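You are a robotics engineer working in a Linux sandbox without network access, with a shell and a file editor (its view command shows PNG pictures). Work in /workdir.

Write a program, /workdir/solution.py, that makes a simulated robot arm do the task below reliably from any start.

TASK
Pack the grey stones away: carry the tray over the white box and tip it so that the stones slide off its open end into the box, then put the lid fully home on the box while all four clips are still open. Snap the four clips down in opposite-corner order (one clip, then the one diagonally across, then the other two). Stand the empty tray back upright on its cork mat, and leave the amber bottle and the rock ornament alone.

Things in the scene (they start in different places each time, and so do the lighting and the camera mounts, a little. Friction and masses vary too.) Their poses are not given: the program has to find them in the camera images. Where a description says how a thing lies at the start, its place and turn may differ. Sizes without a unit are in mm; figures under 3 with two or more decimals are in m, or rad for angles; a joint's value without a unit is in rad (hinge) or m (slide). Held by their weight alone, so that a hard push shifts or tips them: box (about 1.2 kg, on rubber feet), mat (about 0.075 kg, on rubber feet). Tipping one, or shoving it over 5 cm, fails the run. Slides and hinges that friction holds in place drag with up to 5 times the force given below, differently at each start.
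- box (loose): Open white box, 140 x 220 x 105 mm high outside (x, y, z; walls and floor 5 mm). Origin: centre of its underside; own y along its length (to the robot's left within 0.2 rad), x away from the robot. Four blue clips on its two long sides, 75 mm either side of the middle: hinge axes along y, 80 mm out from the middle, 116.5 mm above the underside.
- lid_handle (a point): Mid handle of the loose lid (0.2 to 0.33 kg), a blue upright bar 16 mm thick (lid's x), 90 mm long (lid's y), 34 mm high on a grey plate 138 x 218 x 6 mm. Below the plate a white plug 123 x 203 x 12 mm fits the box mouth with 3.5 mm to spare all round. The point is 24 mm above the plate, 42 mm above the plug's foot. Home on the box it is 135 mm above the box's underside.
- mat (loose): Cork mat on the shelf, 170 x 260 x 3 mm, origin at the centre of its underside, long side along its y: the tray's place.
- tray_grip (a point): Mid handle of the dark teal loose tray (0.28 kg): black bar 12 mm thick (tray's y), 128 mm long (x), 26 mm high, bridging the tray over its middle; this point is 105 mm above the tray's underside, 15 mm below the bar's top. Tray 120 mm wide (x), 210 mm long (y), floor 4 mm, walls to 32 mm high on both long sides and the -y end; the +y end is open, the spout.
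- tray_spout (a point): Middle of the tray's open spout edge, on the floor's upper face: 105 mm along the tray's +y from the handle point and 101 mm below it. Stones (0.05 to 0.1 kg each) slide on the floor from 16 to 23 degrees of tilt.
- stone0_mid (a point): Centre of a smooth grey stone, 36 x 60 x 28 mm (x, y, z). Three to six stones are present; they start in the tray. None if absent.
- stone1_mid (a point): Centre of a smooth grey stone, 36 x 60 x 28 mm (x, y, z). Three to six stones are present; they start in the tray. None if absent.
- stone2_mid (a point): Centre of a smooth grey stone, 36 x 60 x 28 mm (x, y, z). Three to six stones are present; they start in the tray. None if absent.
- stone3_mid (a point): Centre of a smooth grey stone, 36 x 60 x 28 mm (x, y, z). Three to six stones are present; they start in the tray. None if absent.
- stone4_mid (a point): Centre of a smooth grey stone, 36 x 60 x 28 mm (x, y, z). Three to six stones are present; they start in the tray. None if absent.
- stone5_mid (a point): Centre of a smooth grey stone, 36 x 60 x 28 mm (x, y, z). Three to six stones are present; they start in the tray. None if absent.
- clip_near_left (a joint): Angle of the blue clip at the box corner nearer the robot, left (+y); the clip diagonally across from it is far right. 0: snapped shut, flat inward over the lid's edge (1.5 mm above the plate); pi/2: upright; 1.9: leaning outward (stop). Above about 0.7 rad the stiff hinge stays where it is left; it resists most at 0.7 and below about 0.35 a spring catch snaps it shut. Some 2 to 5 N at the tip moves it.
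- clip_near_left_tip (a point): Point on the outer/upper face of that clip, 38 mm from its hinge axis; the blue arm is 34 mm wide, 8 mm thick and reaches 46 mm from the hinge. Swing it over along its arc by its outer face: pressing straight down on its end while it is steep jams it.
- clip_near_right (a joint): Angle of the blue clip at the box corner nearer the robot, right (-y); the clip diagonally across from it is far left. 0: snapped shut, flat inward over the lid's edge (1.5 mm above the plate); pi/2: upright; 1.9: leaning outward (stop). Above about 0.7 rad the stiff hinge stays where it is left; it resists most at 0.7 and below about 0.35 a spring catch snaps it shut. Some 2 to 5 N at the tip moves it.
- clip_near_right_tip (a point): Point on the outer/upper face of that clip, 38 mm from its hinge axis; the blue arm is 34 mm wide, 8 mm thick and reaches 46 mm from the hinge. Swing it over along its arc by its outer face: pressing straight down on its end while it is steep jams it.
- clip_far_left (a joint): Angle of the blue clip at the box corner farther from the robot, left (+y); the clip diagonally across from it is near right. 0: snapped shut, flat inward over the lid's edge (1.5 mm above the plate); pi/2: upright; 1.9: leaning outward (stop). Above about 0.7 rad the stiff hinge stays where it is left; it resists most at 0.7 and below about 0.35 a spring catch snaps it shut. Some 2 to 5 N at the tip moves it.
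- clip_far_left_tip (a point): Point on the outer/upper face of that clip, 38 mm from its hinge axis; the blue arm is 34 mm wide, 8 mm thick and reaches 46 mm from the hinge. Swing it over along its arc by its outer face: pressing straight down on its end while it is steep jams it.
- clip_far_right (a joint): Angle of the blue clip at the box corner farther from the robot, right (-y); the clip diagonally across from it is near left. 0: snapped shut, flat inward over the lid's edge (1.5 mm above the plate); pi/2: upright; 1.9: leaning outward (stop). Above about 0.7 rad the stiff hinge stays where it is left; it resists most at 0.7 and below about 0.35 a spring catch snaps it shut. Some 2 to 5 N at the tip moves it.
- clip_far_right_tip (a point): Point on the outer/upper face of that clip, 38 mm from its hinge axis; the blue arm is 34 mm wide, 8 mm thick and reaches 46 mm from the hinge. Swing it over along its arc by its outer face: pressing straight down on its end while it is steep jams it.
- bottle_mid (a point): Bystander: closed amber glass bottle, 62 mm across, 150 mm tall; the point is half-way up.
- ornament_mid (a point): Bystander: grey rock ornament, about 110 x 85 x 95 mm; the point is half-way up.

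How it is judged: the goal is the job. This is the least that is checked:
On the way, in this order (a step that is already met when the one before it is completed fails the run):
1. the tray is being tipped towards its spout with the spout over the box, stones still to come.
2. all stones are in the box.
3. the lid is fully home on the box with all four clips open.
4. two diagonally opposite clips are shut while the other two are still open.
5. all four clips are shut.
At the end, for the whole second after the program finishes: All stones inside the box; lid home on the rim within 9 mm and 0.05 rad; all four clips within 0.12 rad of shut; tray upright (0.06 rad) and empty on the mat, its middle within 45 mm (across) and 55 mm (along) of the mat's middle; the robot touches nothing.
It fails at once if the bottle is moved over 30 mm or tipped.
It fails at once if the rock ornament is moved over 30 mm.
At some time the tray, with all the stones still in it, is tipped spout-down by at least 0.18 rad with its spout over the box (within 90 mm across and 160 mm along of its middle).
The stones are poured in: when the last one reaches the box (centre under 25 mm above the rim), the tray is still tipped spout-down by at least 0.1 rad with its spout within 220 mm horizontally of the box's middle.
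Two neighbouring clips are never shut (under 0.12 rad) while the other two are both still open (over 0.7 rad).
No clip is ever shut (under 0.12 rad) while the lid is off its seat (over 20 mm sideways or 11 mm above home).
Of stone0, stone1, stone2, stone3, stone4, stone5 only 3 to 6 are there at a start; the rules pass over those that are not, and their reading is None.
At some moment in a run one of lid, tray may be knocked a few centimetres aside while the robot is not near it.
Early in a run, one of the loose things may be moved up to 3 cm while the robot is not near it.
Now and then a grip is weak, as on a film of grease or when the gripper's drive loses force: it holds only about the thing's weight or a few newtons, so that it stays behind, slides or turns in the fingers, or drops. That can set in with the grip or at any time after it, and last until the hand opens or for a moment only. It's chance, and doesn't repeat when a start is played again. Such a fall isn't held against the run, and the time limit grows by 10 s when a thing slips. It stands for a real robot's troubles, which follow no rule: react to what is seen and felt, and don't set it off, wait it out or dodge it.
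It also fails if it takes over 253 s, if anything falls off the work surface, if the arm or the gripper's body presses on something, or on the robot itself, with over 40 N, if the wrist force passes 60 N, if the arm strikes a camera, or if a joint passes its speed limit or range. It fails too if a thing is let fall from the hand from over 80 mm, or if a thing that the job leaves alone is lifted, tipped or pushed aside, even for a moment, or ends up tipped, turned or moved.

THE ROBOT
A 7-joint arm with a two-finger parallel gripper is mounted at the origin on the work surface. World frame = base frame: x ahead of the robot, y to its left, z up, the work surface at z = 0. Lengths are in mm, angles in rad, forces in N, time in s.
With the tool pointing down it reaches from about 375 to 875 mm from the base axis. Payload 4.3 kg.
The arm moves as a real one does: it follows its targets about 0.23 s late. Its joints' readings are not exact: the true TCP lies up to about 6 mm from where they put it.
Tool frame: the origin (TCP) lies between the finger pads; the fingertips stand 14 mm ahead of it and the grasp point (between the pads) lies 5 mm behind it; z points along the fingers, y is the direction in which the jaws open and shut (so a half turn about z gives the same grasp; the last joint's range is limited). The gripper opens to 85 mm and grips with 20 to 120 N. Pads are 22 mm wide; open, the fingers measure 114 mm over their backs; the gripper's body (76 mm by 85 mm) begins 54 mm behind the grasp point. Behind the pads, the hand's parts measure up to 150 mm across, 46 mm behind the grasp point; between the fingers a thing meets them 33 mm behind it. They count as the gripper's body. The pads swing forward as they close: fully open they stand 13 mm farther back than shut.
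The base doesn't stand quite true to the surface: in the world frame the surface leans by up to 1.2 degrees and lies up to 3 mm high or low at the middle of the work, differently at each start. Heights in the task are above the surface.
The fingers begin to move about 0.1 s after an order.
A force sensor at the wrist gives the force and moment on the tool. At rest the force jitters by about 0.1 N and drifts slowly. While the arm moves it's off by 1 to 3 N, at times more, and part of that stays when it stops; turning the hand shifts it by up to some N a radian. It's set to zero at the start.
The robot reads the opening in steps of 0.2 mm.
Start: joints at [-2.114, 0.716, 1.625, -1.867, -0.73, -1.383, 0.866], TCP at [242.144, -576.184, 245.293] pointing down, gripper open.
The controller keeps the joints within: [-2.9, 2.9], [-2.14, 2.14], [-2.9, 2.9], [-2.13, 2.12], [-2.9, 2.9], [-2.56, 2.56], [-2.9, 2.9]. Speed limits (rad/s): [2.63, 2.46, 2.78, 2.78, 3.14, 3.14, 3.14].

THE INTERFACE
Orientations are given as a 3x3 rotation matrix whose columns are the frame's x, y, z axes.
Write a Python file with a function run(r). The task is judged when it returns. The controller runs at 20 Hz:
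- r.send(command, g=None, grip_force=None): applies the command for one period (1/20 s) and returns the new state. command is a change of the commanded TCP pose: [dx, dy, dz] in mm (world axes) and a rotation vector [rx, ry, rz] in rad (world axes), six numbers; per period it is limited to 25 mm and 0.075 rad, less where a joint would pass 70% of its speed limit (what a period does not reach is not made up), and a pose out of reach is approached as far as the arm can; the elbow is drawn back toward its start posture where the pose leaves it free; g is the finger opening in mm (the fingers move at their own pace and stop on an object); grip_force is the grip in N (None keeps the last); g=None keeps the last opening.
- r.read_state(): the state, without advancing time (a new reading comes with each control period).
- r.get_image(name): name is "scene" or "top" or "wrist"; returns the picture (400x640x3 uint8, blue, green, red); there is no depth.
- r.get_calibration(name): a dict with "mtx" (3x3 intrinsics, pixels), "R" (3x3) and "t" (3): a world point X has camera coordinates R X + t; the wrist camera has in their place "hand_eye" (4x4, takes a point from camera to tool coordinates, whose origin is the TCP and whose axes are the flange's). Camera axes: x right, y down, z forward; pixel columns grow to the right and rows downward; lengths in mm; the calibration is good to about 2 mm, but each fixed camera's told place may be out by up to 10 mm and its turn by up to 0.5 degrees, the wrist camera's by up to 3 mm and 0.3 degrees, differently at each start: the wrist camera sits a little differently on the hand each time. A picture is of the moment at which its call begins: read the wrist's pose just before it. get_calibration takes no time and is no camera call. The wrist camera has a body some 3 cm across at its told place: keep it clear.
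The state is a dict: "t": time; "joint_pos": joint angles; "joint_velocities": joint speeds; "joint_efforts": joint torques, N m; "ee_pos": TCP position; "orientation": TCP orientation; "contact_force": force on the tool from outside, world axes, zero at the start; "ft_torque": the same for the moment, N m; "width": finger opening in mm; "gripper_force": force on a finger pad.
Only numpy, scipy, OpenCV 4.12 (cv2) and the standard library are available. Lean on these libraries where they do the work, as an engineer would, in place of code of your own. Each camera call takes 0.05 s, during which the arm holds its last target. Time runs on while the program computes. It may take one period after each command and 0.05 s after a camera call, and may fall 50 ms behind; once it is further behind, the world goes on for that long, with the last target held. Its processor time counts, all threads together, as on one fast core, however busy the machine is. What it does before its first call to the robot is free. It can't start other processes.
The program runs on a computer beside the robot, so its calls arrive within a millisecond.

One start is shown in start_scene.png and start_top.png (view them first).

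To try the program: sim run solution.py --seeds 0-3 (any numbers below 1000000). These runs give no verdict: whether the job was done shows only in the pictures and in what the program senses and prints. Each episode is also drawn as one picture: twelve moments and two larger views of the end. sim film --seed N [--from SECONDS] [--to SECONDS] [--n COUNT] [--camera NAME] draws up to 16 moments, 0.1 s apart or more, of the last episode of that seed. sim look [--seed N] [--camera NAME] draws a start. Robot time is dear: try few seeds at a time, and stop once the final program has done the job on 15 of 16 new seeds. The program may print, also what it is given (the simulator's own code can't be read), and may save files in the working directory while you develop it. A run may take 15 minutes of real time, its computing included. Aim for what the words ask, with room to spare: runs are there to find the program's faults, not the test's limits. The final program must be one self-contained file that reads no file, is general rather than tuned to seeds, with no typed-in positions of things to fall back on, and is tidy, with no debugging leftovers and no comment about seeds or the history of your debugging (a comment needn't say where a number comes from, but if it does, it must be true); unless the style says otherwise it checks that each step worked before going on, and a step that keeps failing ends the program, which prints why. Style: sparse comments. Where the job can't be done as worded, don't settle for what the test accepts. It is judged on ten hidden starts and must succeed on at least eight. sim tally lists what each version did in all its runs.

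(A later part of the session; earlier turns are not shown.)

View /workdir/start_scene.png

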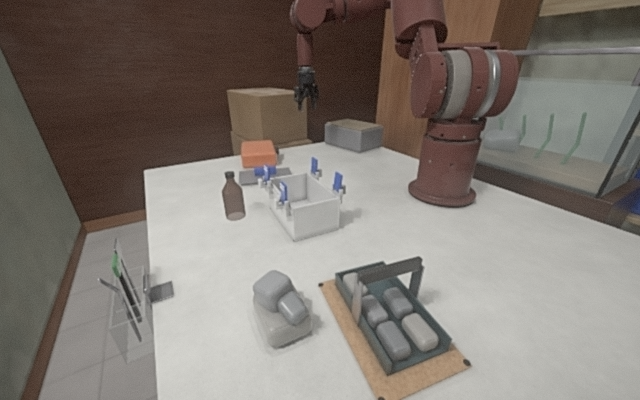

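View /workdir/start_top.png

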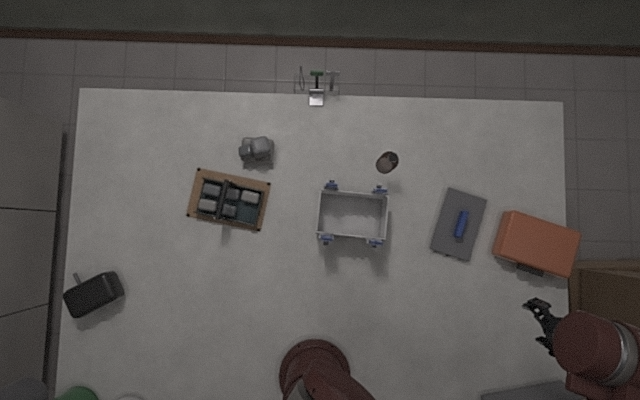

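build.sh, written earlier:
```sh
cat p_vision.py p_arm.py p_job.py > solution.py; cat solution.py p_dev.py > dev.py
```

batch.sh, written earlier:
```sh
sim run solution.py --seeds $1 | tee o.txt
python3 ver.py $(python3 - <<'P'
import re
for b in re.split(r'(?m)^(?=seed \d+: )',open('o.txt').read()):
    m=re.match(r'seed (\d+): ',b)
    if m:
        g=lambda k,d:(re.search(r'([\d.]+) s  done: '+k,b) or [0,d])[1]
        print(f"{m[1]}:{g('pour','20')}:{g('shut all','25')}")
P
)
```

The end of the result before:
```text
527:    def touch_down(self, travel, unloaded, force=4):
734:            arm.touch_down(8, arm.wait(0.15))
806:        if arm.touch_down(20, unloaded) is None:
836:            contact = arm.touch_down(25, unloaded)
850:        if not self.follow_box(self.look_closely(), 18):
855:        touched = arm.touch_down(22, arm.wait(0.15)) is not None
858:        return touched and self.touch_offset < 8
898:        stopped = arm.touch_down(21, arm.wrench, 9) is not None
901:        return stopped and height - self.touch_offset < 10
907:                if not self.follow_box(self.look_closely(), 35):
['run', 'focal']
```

```bash
cd /workdir && sed -i '/self.focal = /d' p_vision.py && sh build.sh && md5sum solution.py && sh batch.sh 200-203
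```

View /workdir/m.png

```text
dd021e90e837e2b88616c1302eff75a6  solution.py
seed 200: ran (147.34 s, 3.39 s of it while the program computed)
  peaks (forces smoothed over 0.04 s; joint_speed as a share of its limit): {'wrist_N': 30.15, 'joint_speed': 0.41}
  printed:
       4.8 s  done: find the things
      37.1 s  done: pour the stones and stand the tray on its mat
      78.8 s  done: put the lid home
     109.7 s  done: shut one diagonal pair of clips
     142.3 s  done: shut all four clips
     145.7 s  done: leave the empty tray on its mat
seed 201: ran (147.13 s, 3.43 s of it while the program computed)
  peaks (forces smoothed over 0.04 s; joint_speed as a share of its limit): {'wrist_N': 27.36, 'joint_speed': 0.47}
  printed:
       5.2 s  done: find the things
      41.8 s  done: pour the stones and stand the tray on its mat
      77.5 s  done: put the lid home
     109.4 s  done: shut one diagonal pair of clips
     142.1 s  done: shut all four clips
     145.5 s  done: leave the empty tray on its mat
seed 202: ran (146.81 s, 3.76 s of it while the program computed)
  peaks (forces smoothed over 0.04 s; joint_speed as a share of its limit): {'wrist_N': 27.5, 'joint_speed': 0.53}
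  printed:
       5.2 s  done: find the things
      35.3 s  done: pour the stones and stand the tray on its mat
      78.2 s  done: put the lid home
     108.8 s  done: shut one diagonal pair of clips
     141.9 s  done: shut all four clips
     145.1 s  done: leave the empty tray on its mat
seed 203: ran (167.37 s, 4.27 s of it while the program computed)
  peaks (forces smoothed over 0.04 s; joint_speed as a share of its limit): {'wrist_N': 25.85, 'joint_speed': 0.44}
  printed:
       4.9 s  done: find the things
      39.5 s  the tray is off its place on the mat
      56.5 s  done: pour the stones and stand the tray on its mat
      95.1 s  done: put the lid home
     127.3 s  done: shut one diagonal pair of clips
     162.3 s  done: shut all four clips
     165.7 s  done: leave the empty tray on its mat
seed 200 drawn, picture: /workdir/pics/film_55_200.png
seed 201 drawn, picture: /workdir/pics/film_55_201.png
seed 202 drawn, picture: /workdir/pics/film_55_202.png
seed 203 drawn, picture: /workdir/pics/film_55_203.png
4 run
```

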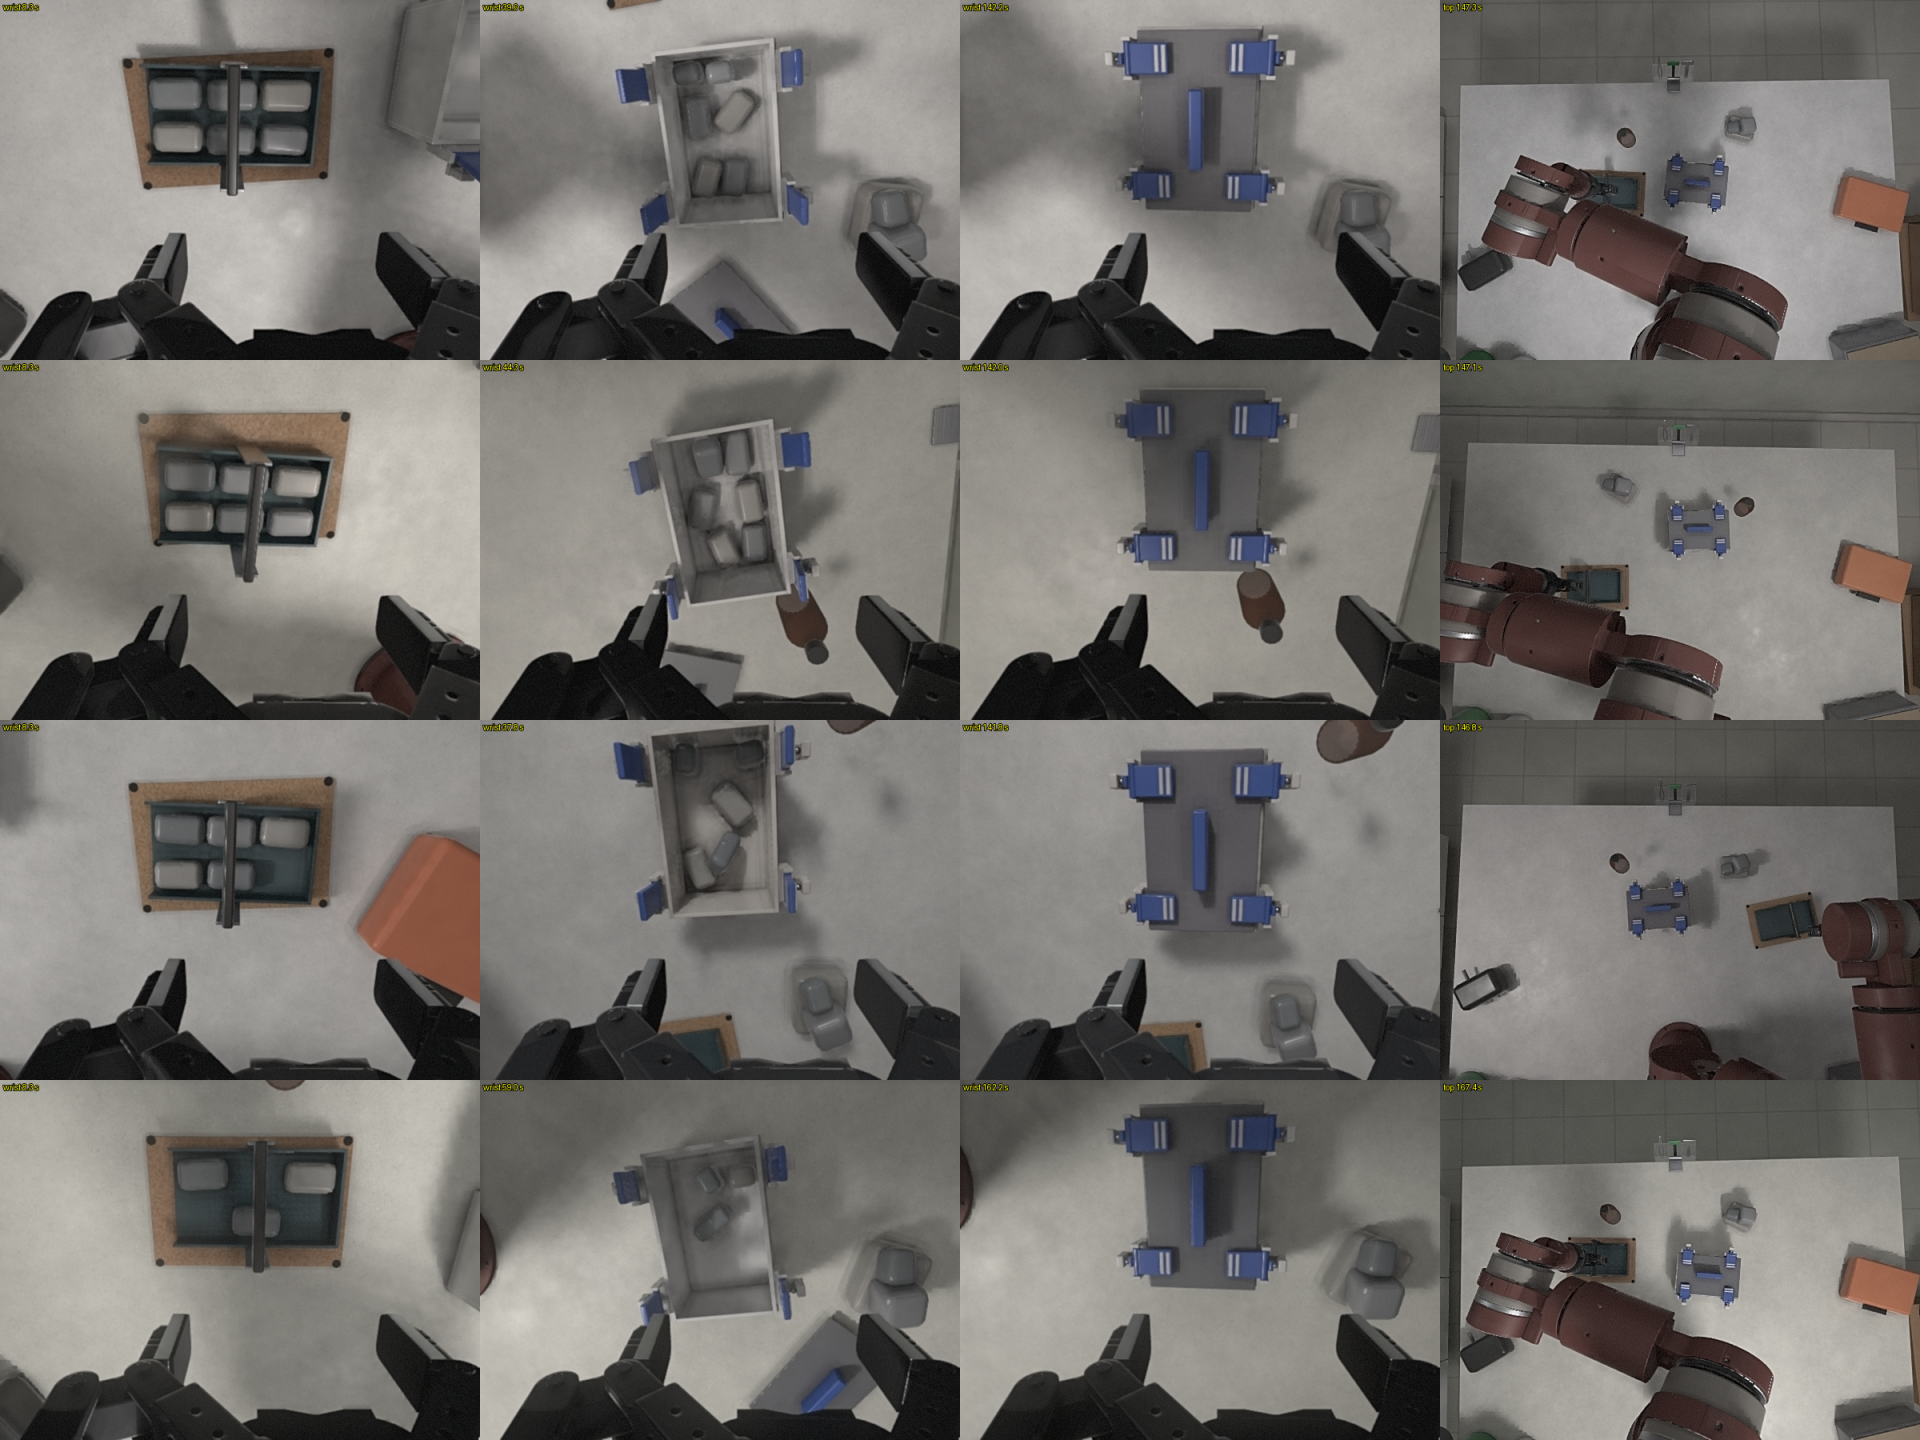

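```bash
cd /workdir && sh batch.sh 204-207
```

View /workdir/m.png

```text
seed 204: ran (144.75 s, 3.65 s of it while the program computed)
  peaks (forces smoothed over 0.04 s; joint_speed as a share of its limit): {'wrist_N': 22.39, 'joint_speed': 0.42}
  printed:
       5.0 s  done: find the things
      39.0 s  done: pour the stones and stand the tray on its mat
      76.6 s  done: put the lid home
     107.2 s  done: shut one diagonal pair of clips
     139.7 s  done: shut all four clips
     143.1 s  done: leave the empty tray on its mat
seed 205: ran (154.04 s, 3.69 s of it while the program computed)
  peaks (forces smoothed over 0.04 s; joint_speed as a share of its limit): {'wrist_N': 28.83, 'joint_speed': 0.42}
  printed:
       4.9 s  done: find the things
      37.7 s  done: pour the stones and stand the tray on its mat
      80.4 s  done: put the lid home
     114.0 s  done: shut one diagonal pair of clips
     148.9 s  done: shut all four clips
     152.4 s  done: leave the empty tray on its mat
seed 206: ran (162.32 s, 4.22 s of it while the program computed)
  peaks (forces smoothed over 0.04 s; joint_speed as a share of its limit): {'wrist_N': 30.53, 'joint_speed': 0.45}
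  printed:
       5.0 s  done: find the things
      33.4 s  done: pour the stones and stand the tray on its mat
      75.8 s  done: put the lid home
     107.6 s  done: shut one diagonal pair of clips
     140.4 s  done: shut all four clips
     143.3 s  the tray is off its place on the mat
     160.6 s  done: leave the empty tray on its mat
seed 207: ran (163.27 s, 4.27 s of it while the program computed)
  peaks (forces smoothed over 0.04 s; joint_speed as a share of its limit): {'wrist_N': 28.24, 'joint_speed': 0.44}
  printed:
       5.1 s  done: find the things
      37.0 s  done: pour the stones and stand the tray on its mat
      74.3 s  done: put the lid home
     104.9 s  done: shut one diagonal pair of clips
     138.4 s  done: shut all four clips
     142.0 s  the tray is off its place on the mat
     161.6 s  done: leave the empty tray on its mat
seed 204 drawn, picture: /workdir/pics/film_59_204.png
seed 205 drawn, picture: /workdir/pics/film_59_205.png
seed 206 drawn, picture: /workdir/pics/film_59_206.png
seed 207 drawn, picture: /workdir/pics/film_59_207.png
4 run
```

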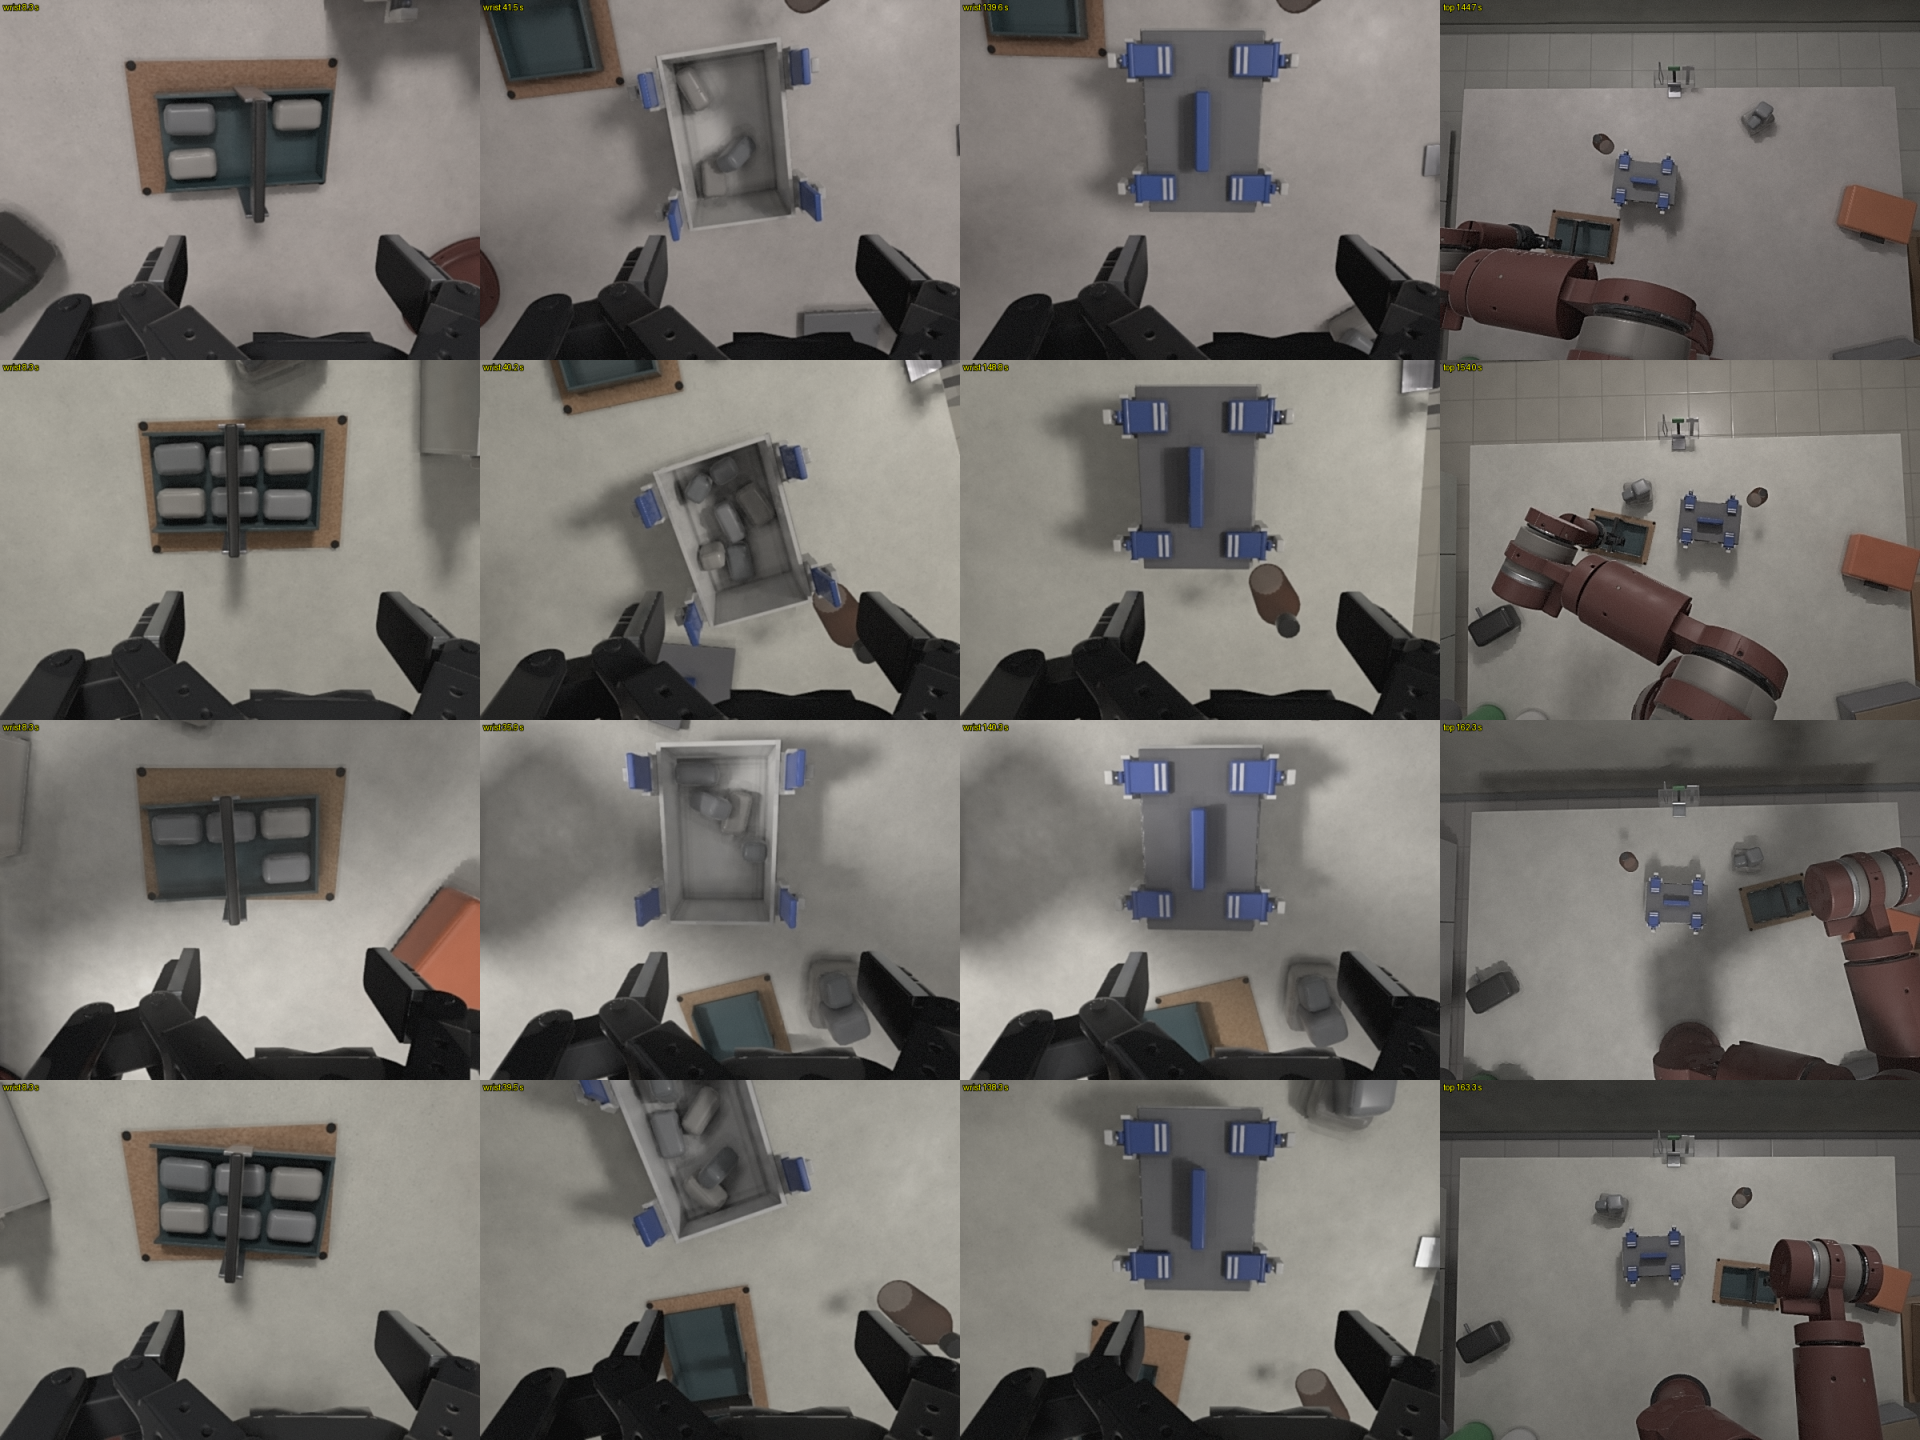

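```bash
cd /workdir && sed -i 's/+2.5/+3.2/' ver.py && sim film --seed 207 --from 40.6 --to 40.6 --n 1 --camera wrist | awk '{print $2}' | xargs -I{} cp {} m2.png; sh batch.sh 208-211
```

View /workdir/m.png

View /workdir/m2.png

```text
seed 208: ran (139.91 s, 3.61 s of it while the program computed)
  peaks (forces smoothed over 0.04 s; joint_speed as a share of its limit): {'wrist_N': 25.87, 'joint_speed': 0.36}
  printed:
       5.1 s  done: find the things
      35.6 s  done: pour the stones and stand the tray on its mat
      72.3 s  done: put the lid home
     102.7 s  done: shut one diagonal pair of clips
     135.7 s  done: shut all four clips
     138.2 s  done: leave the empty tray on its mat
seed 209: ran (141.12 s, 3.52 s of it while the program computed)
  peaks (forces smoothed over 0.04 s; joint_speed as a share of its limit): {'wrist_N': 24.04, 'joint_speed': 0.39}
  printed:
       4.8 s  done: find the things
      34.1 s  done: pour the stones and stand the tray on its mat
      75.0 s  done: put the lid home
     104.7 s  done: shut one diagonal pair of clips
     136.9 s  done: shut all four clips
     139.4 s  done: leave the empty tray on its mat
seed 210: ran (145.83 s, 3.43 s of it while the program computed)
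  peaks (forces smoothed over 0.04 s; joint_speed as a share of its limit): {'wrist_N': 29.79, 'joint_speed': 0.4}
  printed:
       5.1 s  done: find the things
      36.4 s  done: pour the stones and stand the tray on its mat
      75.8 s  done: put the lid home
     106.6 s  done: shut one diagonal pair of clips
     140.7 s  done: shut all four clips
     144.1 s  done: leave the empty tray on its mat
seed 211: ran (169.1 s, 4.05 s of it while the program computed)
  peaks (forces smoothed over 0.04 s; joint_speed as a share of its limit): {'wrist_N': 27.87, 'joint_speed': 0.4}
  printed:
       5.2 s  done: find the things
      39.3 s  the tray is off its place on the mat
      58.2 s  done: pour the stones and stand the tray on its mat
      98.4 s  done: put the lid home
     129.8 s  done: shut one diagonal pair of clips
     164.0 s  done: shut all four clips
     167.4 s  done: leave the empty tray on its mat
seed 208 drawn, picture: /workdir/pics/film_63_208.png
seed 209 drawn, picture: /workdir/pics/film_63_209.png
seed 210 drawn, picture: /workdir/pics/film_63_210.png
seed 211 drawn, picture: /workdir/pics/film_63_211.png
4 run
```

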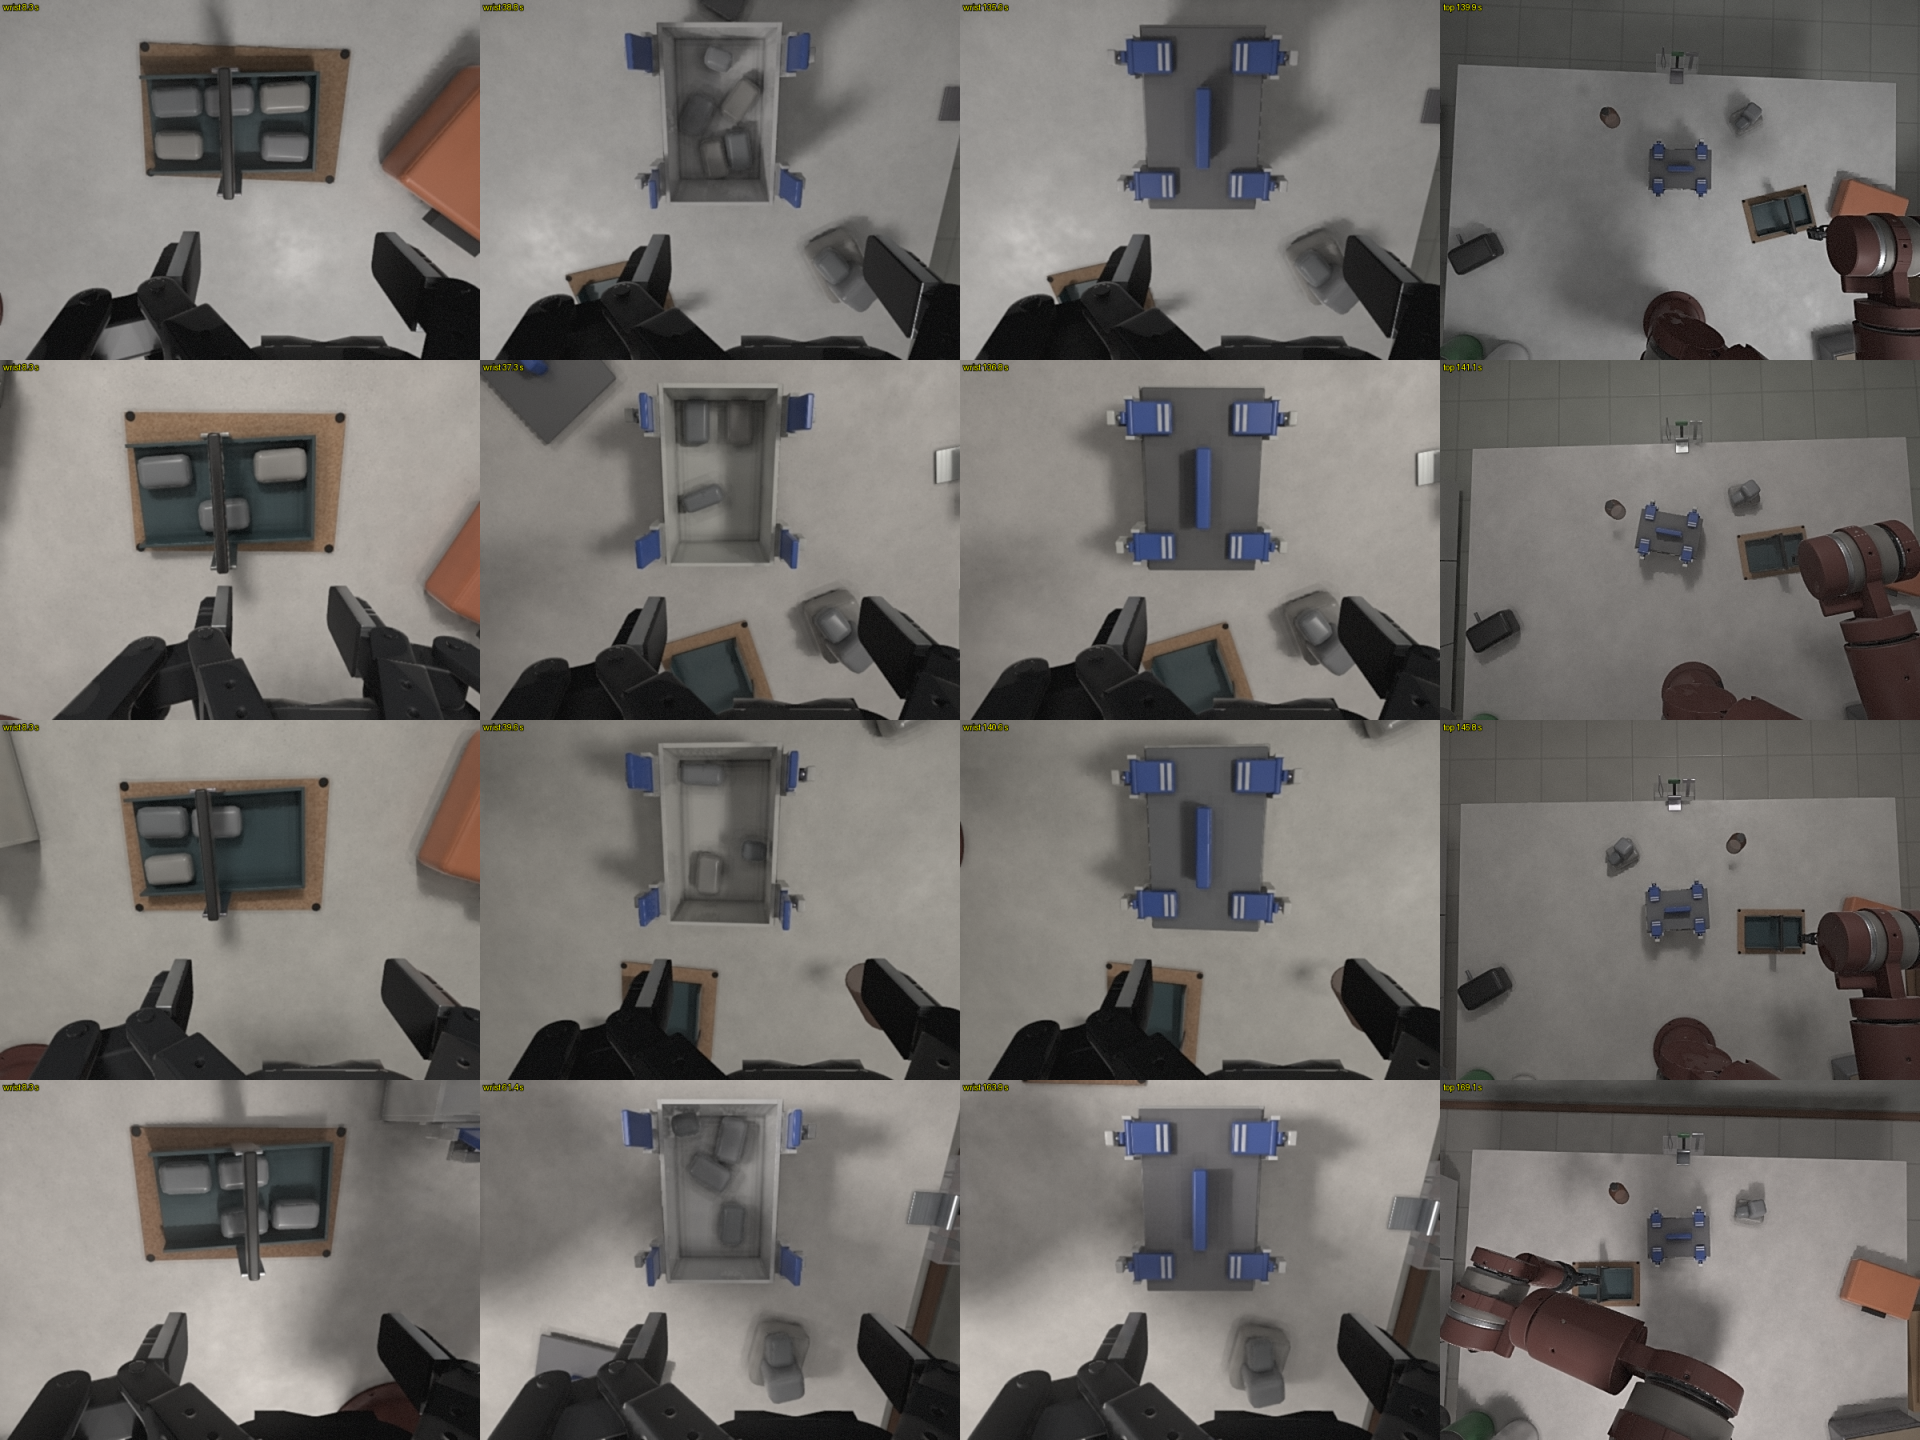

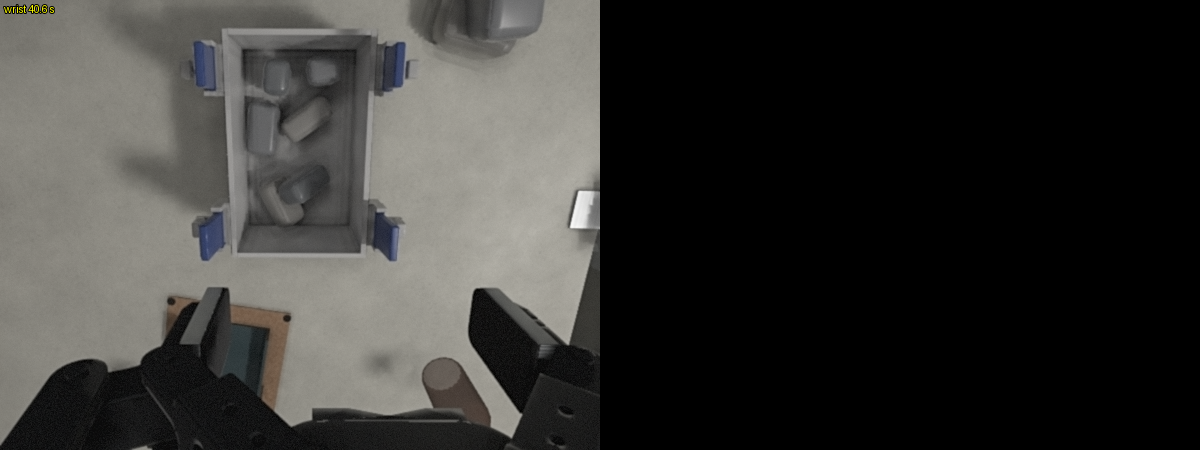

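```bash
cd /workdir && md5sum solution.py; ls pics | grep -c '_21[2-5]'; pgrep -af 'sim run'; sim tally | tail -8
```

```text
dd021e90e837e2b88616c1302eff75a6  solution.py
0
version 17, lean.py: 1 runs, on seeds 7; peak wrist force 9 N, highest fall 0 mm, largest shift of a thing to be left alone 0 mm
version 18, dev.py: 3 runs, on seeds 7,9,23; peak wrist force 29 N, highest fall 68 mm, largest shift of a thing to be left alone 0 mm
version 19, solution.py: 4 runs, on seeds 100-103; peak wrist force 26 N, highest fall 72 mm, largest shift of a thing to be left alone 0 mm
version 20, dev1.py: 1 runs, on seeds 101; peak wrist force 6 N, highest fall 70 mm, largest shift of a thing to be left alone 0 mm
version 21, dev1.py: 1 runs, on seeds 101; peak wrist force 12 N, highest fall 72 mm, largest shift of a thing to be left alone 0 mm
version 22, solution.py: 8 runs, on seeds 104-111; peak wrist force 34 N, highest fall 71 mm, largest shift of a thing to be left alone 0 mm
version 23, dev1.py: 1 runs, on seeds 108; peak wrist force 31 N, highest fall 69 mm, largest shift of a thing to be left alone 0 mm
version 24, solution.py as it stands: 12 runs, on seeds 200-211; peak wrist force 30 N, highest fall 75 mm, largest shift of a thing to be left alone 0 mm
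```

```bash
cd /workdir && sim tally; sim --help 2>&1 | head -30
```

```bash
cd /workdir && sim film --seed 200 --from 21.5 --to 26 --n 16 --camera wrist | awk '{print $2}' | xargs -I{} cp {} m2.png
```

View /workdir/m2.png

```text
versions 1-12: 22 runs
version 13, drop_c.py: 1 runs, on seeds 12; peak wrist force 9 N, highest fall 57 mm, largest shift of a thing to be left alone 0 mm
version 14, drop_d.py: 1 runs, on seeds 9; peak wrist force 6 N, highest fall 59 mm, largest shift of a thing to be left alone 0 mm
version 15, dev.py: 4 runs, on seeds 20-23; peak wrist force 37 N, highest fall 74 mm, largest shift of a thing to be left alone 0 mm
version 16, dev.py: 4 runs, on seeds 22-25; peak wrist force 27 N, highest fall 70 mm, largest shift of a thing to be left alone 0 mm
version 17, lean.py: 1 runs, on seeds 7; peak wrist force 9 N, highest fall 0 mm, largest shift of a thing to be left alone 0 mm
version 18, dev.py: 3 runs, on seeds 7,9,23; peak wrist force 29 N, highest fall 68 mm, largest shift of a thing to be left alone 0 mm
version 19, solution.py: 4 runs, on seeds 100-103; peak wrist force 26 N, highest fall 72 mm, largest shift of a thing to be left alone 0 mm
version 20, dev1.py: 1 runs, on seeds 101; peak wrist force 6 N, highest fall 70 mm, largest shift of a thing to be left alone 0 mm
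version 21, dev1.py: 1 runs, on seeds 101; peak wrist force 12 N, highest fall 72 mm, largest shift of a thing to be left alone 0 mm
version 22, solution.py: 8 runs, on seeds 104-111; peak wrist force 34 N, highest fall 71 mm, largest shift of a thing to be left alone 0 mm
version 23, dev1.py: 1 runs, on seeds 108; peak wrist force 31 N, highest fall 69 mm, largest shift of a thing to be left alone 0 mm
version 24, solution.py as it stands: 12 runs, on seeds 200-211; peak wrist force 30 N, highest fall 75 mm, largest shift of a thing to be left alone 0 mm
usage: sim [-h] {run,look,film,tally} ...

positional arguments:
  {run,look,film,tally}

options:
  -h, --help            show this help message and exit
```

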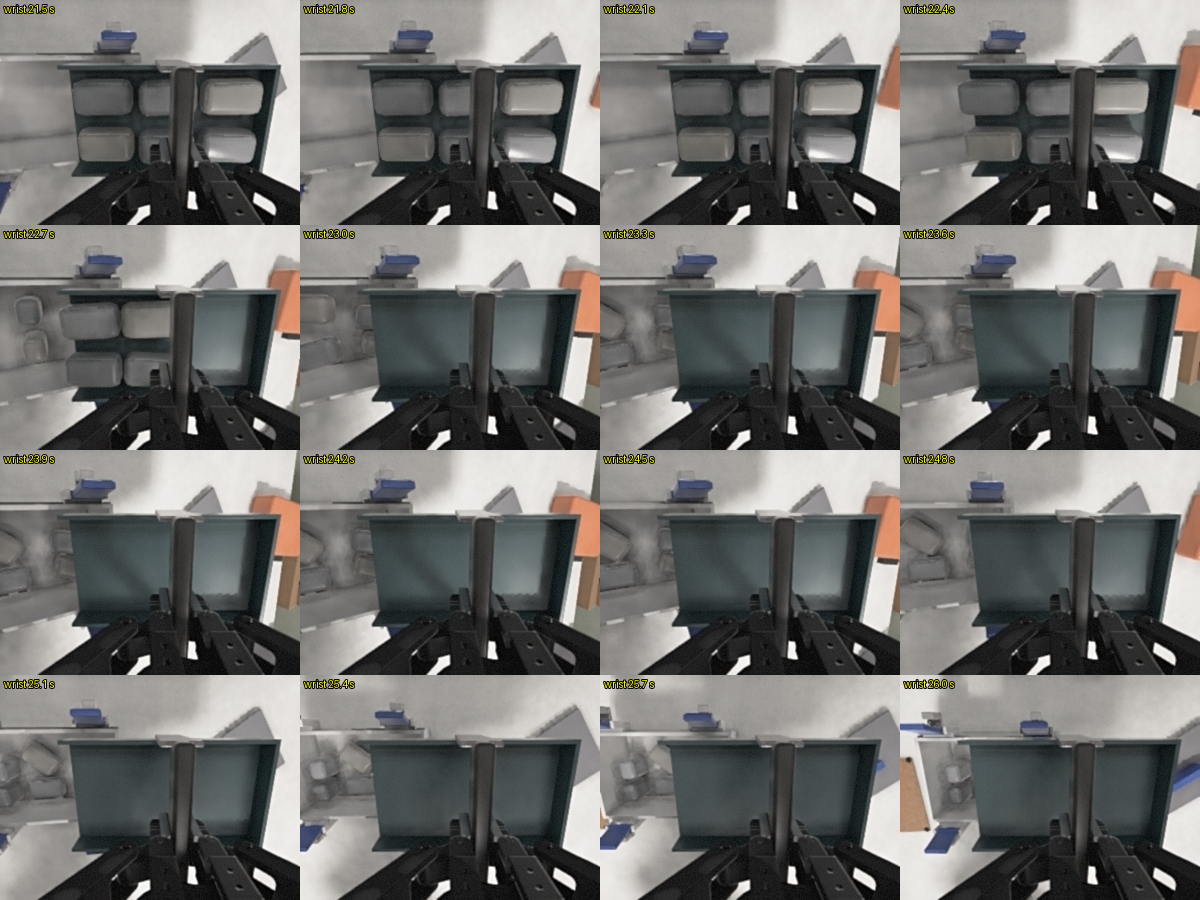

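```bash
cd /workdir && sh batch.sh 212-215; sim tally | tail -1; md5sum solution.py; awk 'length>120' solution.py; grep -n 'open(\|^import\|^from\|print(' solution.py
```

View /workdir/m.png

```text
seed 212: ran (147.15 s, 3.55 s of it while the program computed)
  peaks (forces smoothed over 0.04 s; joint_speed as a share of its limit): {'wrist_N': 28.18, 'joint_speed': 0.35}
  printed:
       5.3 s  done: find the things
      37.7 s  done: pour the stones and stand the tray on its mat
      78.9 s  done: put the lid home
     109.5 s  done: shut one diagonal pair of clips
     142.1 s  done: shut all four clips
     145.4 s  done: leave the empty tray on its mat
seed 213: ran (146.3 s, 3.6 s of it while the program computed)
  peaks (forces smoothed over 0.04 s; joint_speed as a share of its limit): {'wrist_N': 30.14, 'joint_speed': 0.4}
  printed:
       4.9 s  done: find the things
      36.7 s  done: pour the stones and stand the tray on its mat
      74.2 s  done: put the lid home
     107.2 s  done: shut one diagonal pair of clips
     140.9 s  done: shut all four clips
     144.6 s  done: leave the empty tray on its mat
seed 214: ran (159.65 s, 4.25 s of it while the program computed)
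  peaks (forces smoothed over 0.04 s; joint_speed as a share of its limit): {'wrist_N': 27.78, 'joint_speed': 0.39}
  printed:
       5.3 s  done: find the things
      34.8 s  the tray is off its place on the mat
      51.5 s  done: pour the stones and stand the tray on its mat
      89.8 s  done: put the lid home
     122.1 s  done: shut one diagonal pair of clips
     154.3 s  done: shut all four clips
     158.0 s  done: leave the empty tray on its mat
seed 215: ran (151.79 s, 3.54 s of it while the program computed)
  peaks (forces smoothed over 0.04 s; joint_speed as a share of its limit): {'wrist_N': 29.05, 'joint_speed': 0.42}
  printed:
       5.1 s  done: find the things
      39.3 s  done: pour the stones and stand the tray on its mat
      82.4 s  done: put the lid home
     113.6 s  done: shut one diagonal pair of clips
     146.7 s  done: shut all four clips
     150.1 s  done: leave the empty tray on its mat
seed 212 drawn, picture: /workdir/pics/film_67_212.png
seed 213 drawn, picture: /workdir/pics/film_67_213.png
seed 214 drawn, picture: /workdir/pics/film_67_214.png
seed 215 drawn, picture: /workdir/pics/film_67_215.png
4 run
version 24, solution.py as it stands: 16 runs, on seeds 200-215; peak wrist force 30 N, highest fall 75 mm, largest shift of a thing to be left alone 0 mm
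dd021e90e837e2b88616c1302eff75a6  solution.py
6:from contextlib import contextmanager
7:from itertools import product
9:import cv2
10:import numpy as np
11:from scipy.ndimage import uniform_filter
12:from scipy.optimize import differential_evolution
13:from scipy.spatial.transform import Rotation
540:        self.open(opening)
546:    def open(self, opening):
613:        print(f"{self.arm.state['t']:6.1f} s  {text}")
728:            arm.open(AJAR)
734:            arm.open(AJAR)
744:        self.arm.open(AJAR)
```

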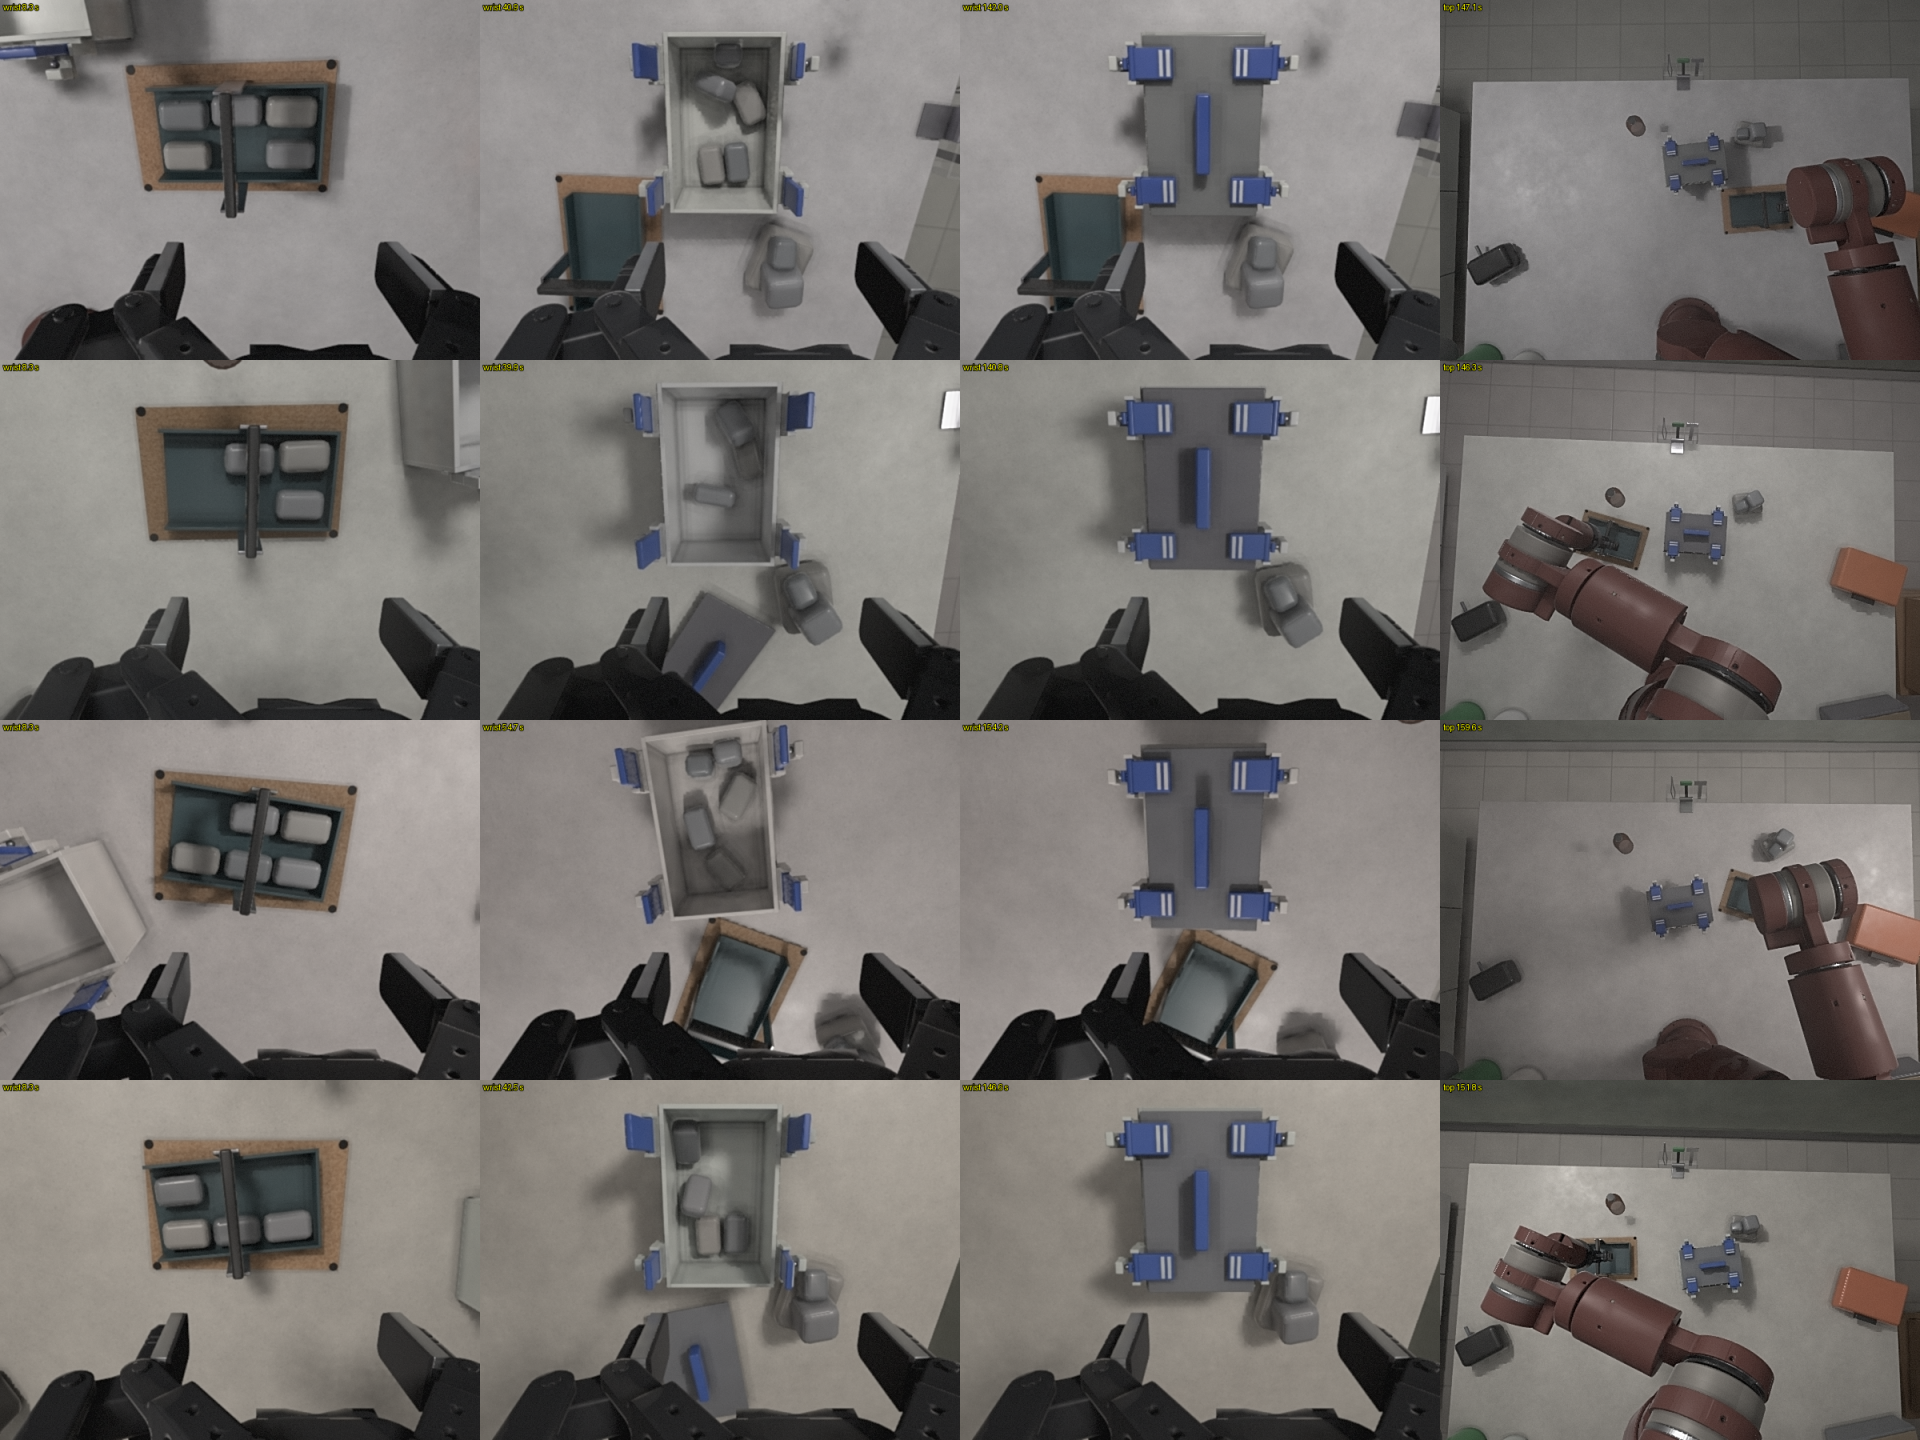

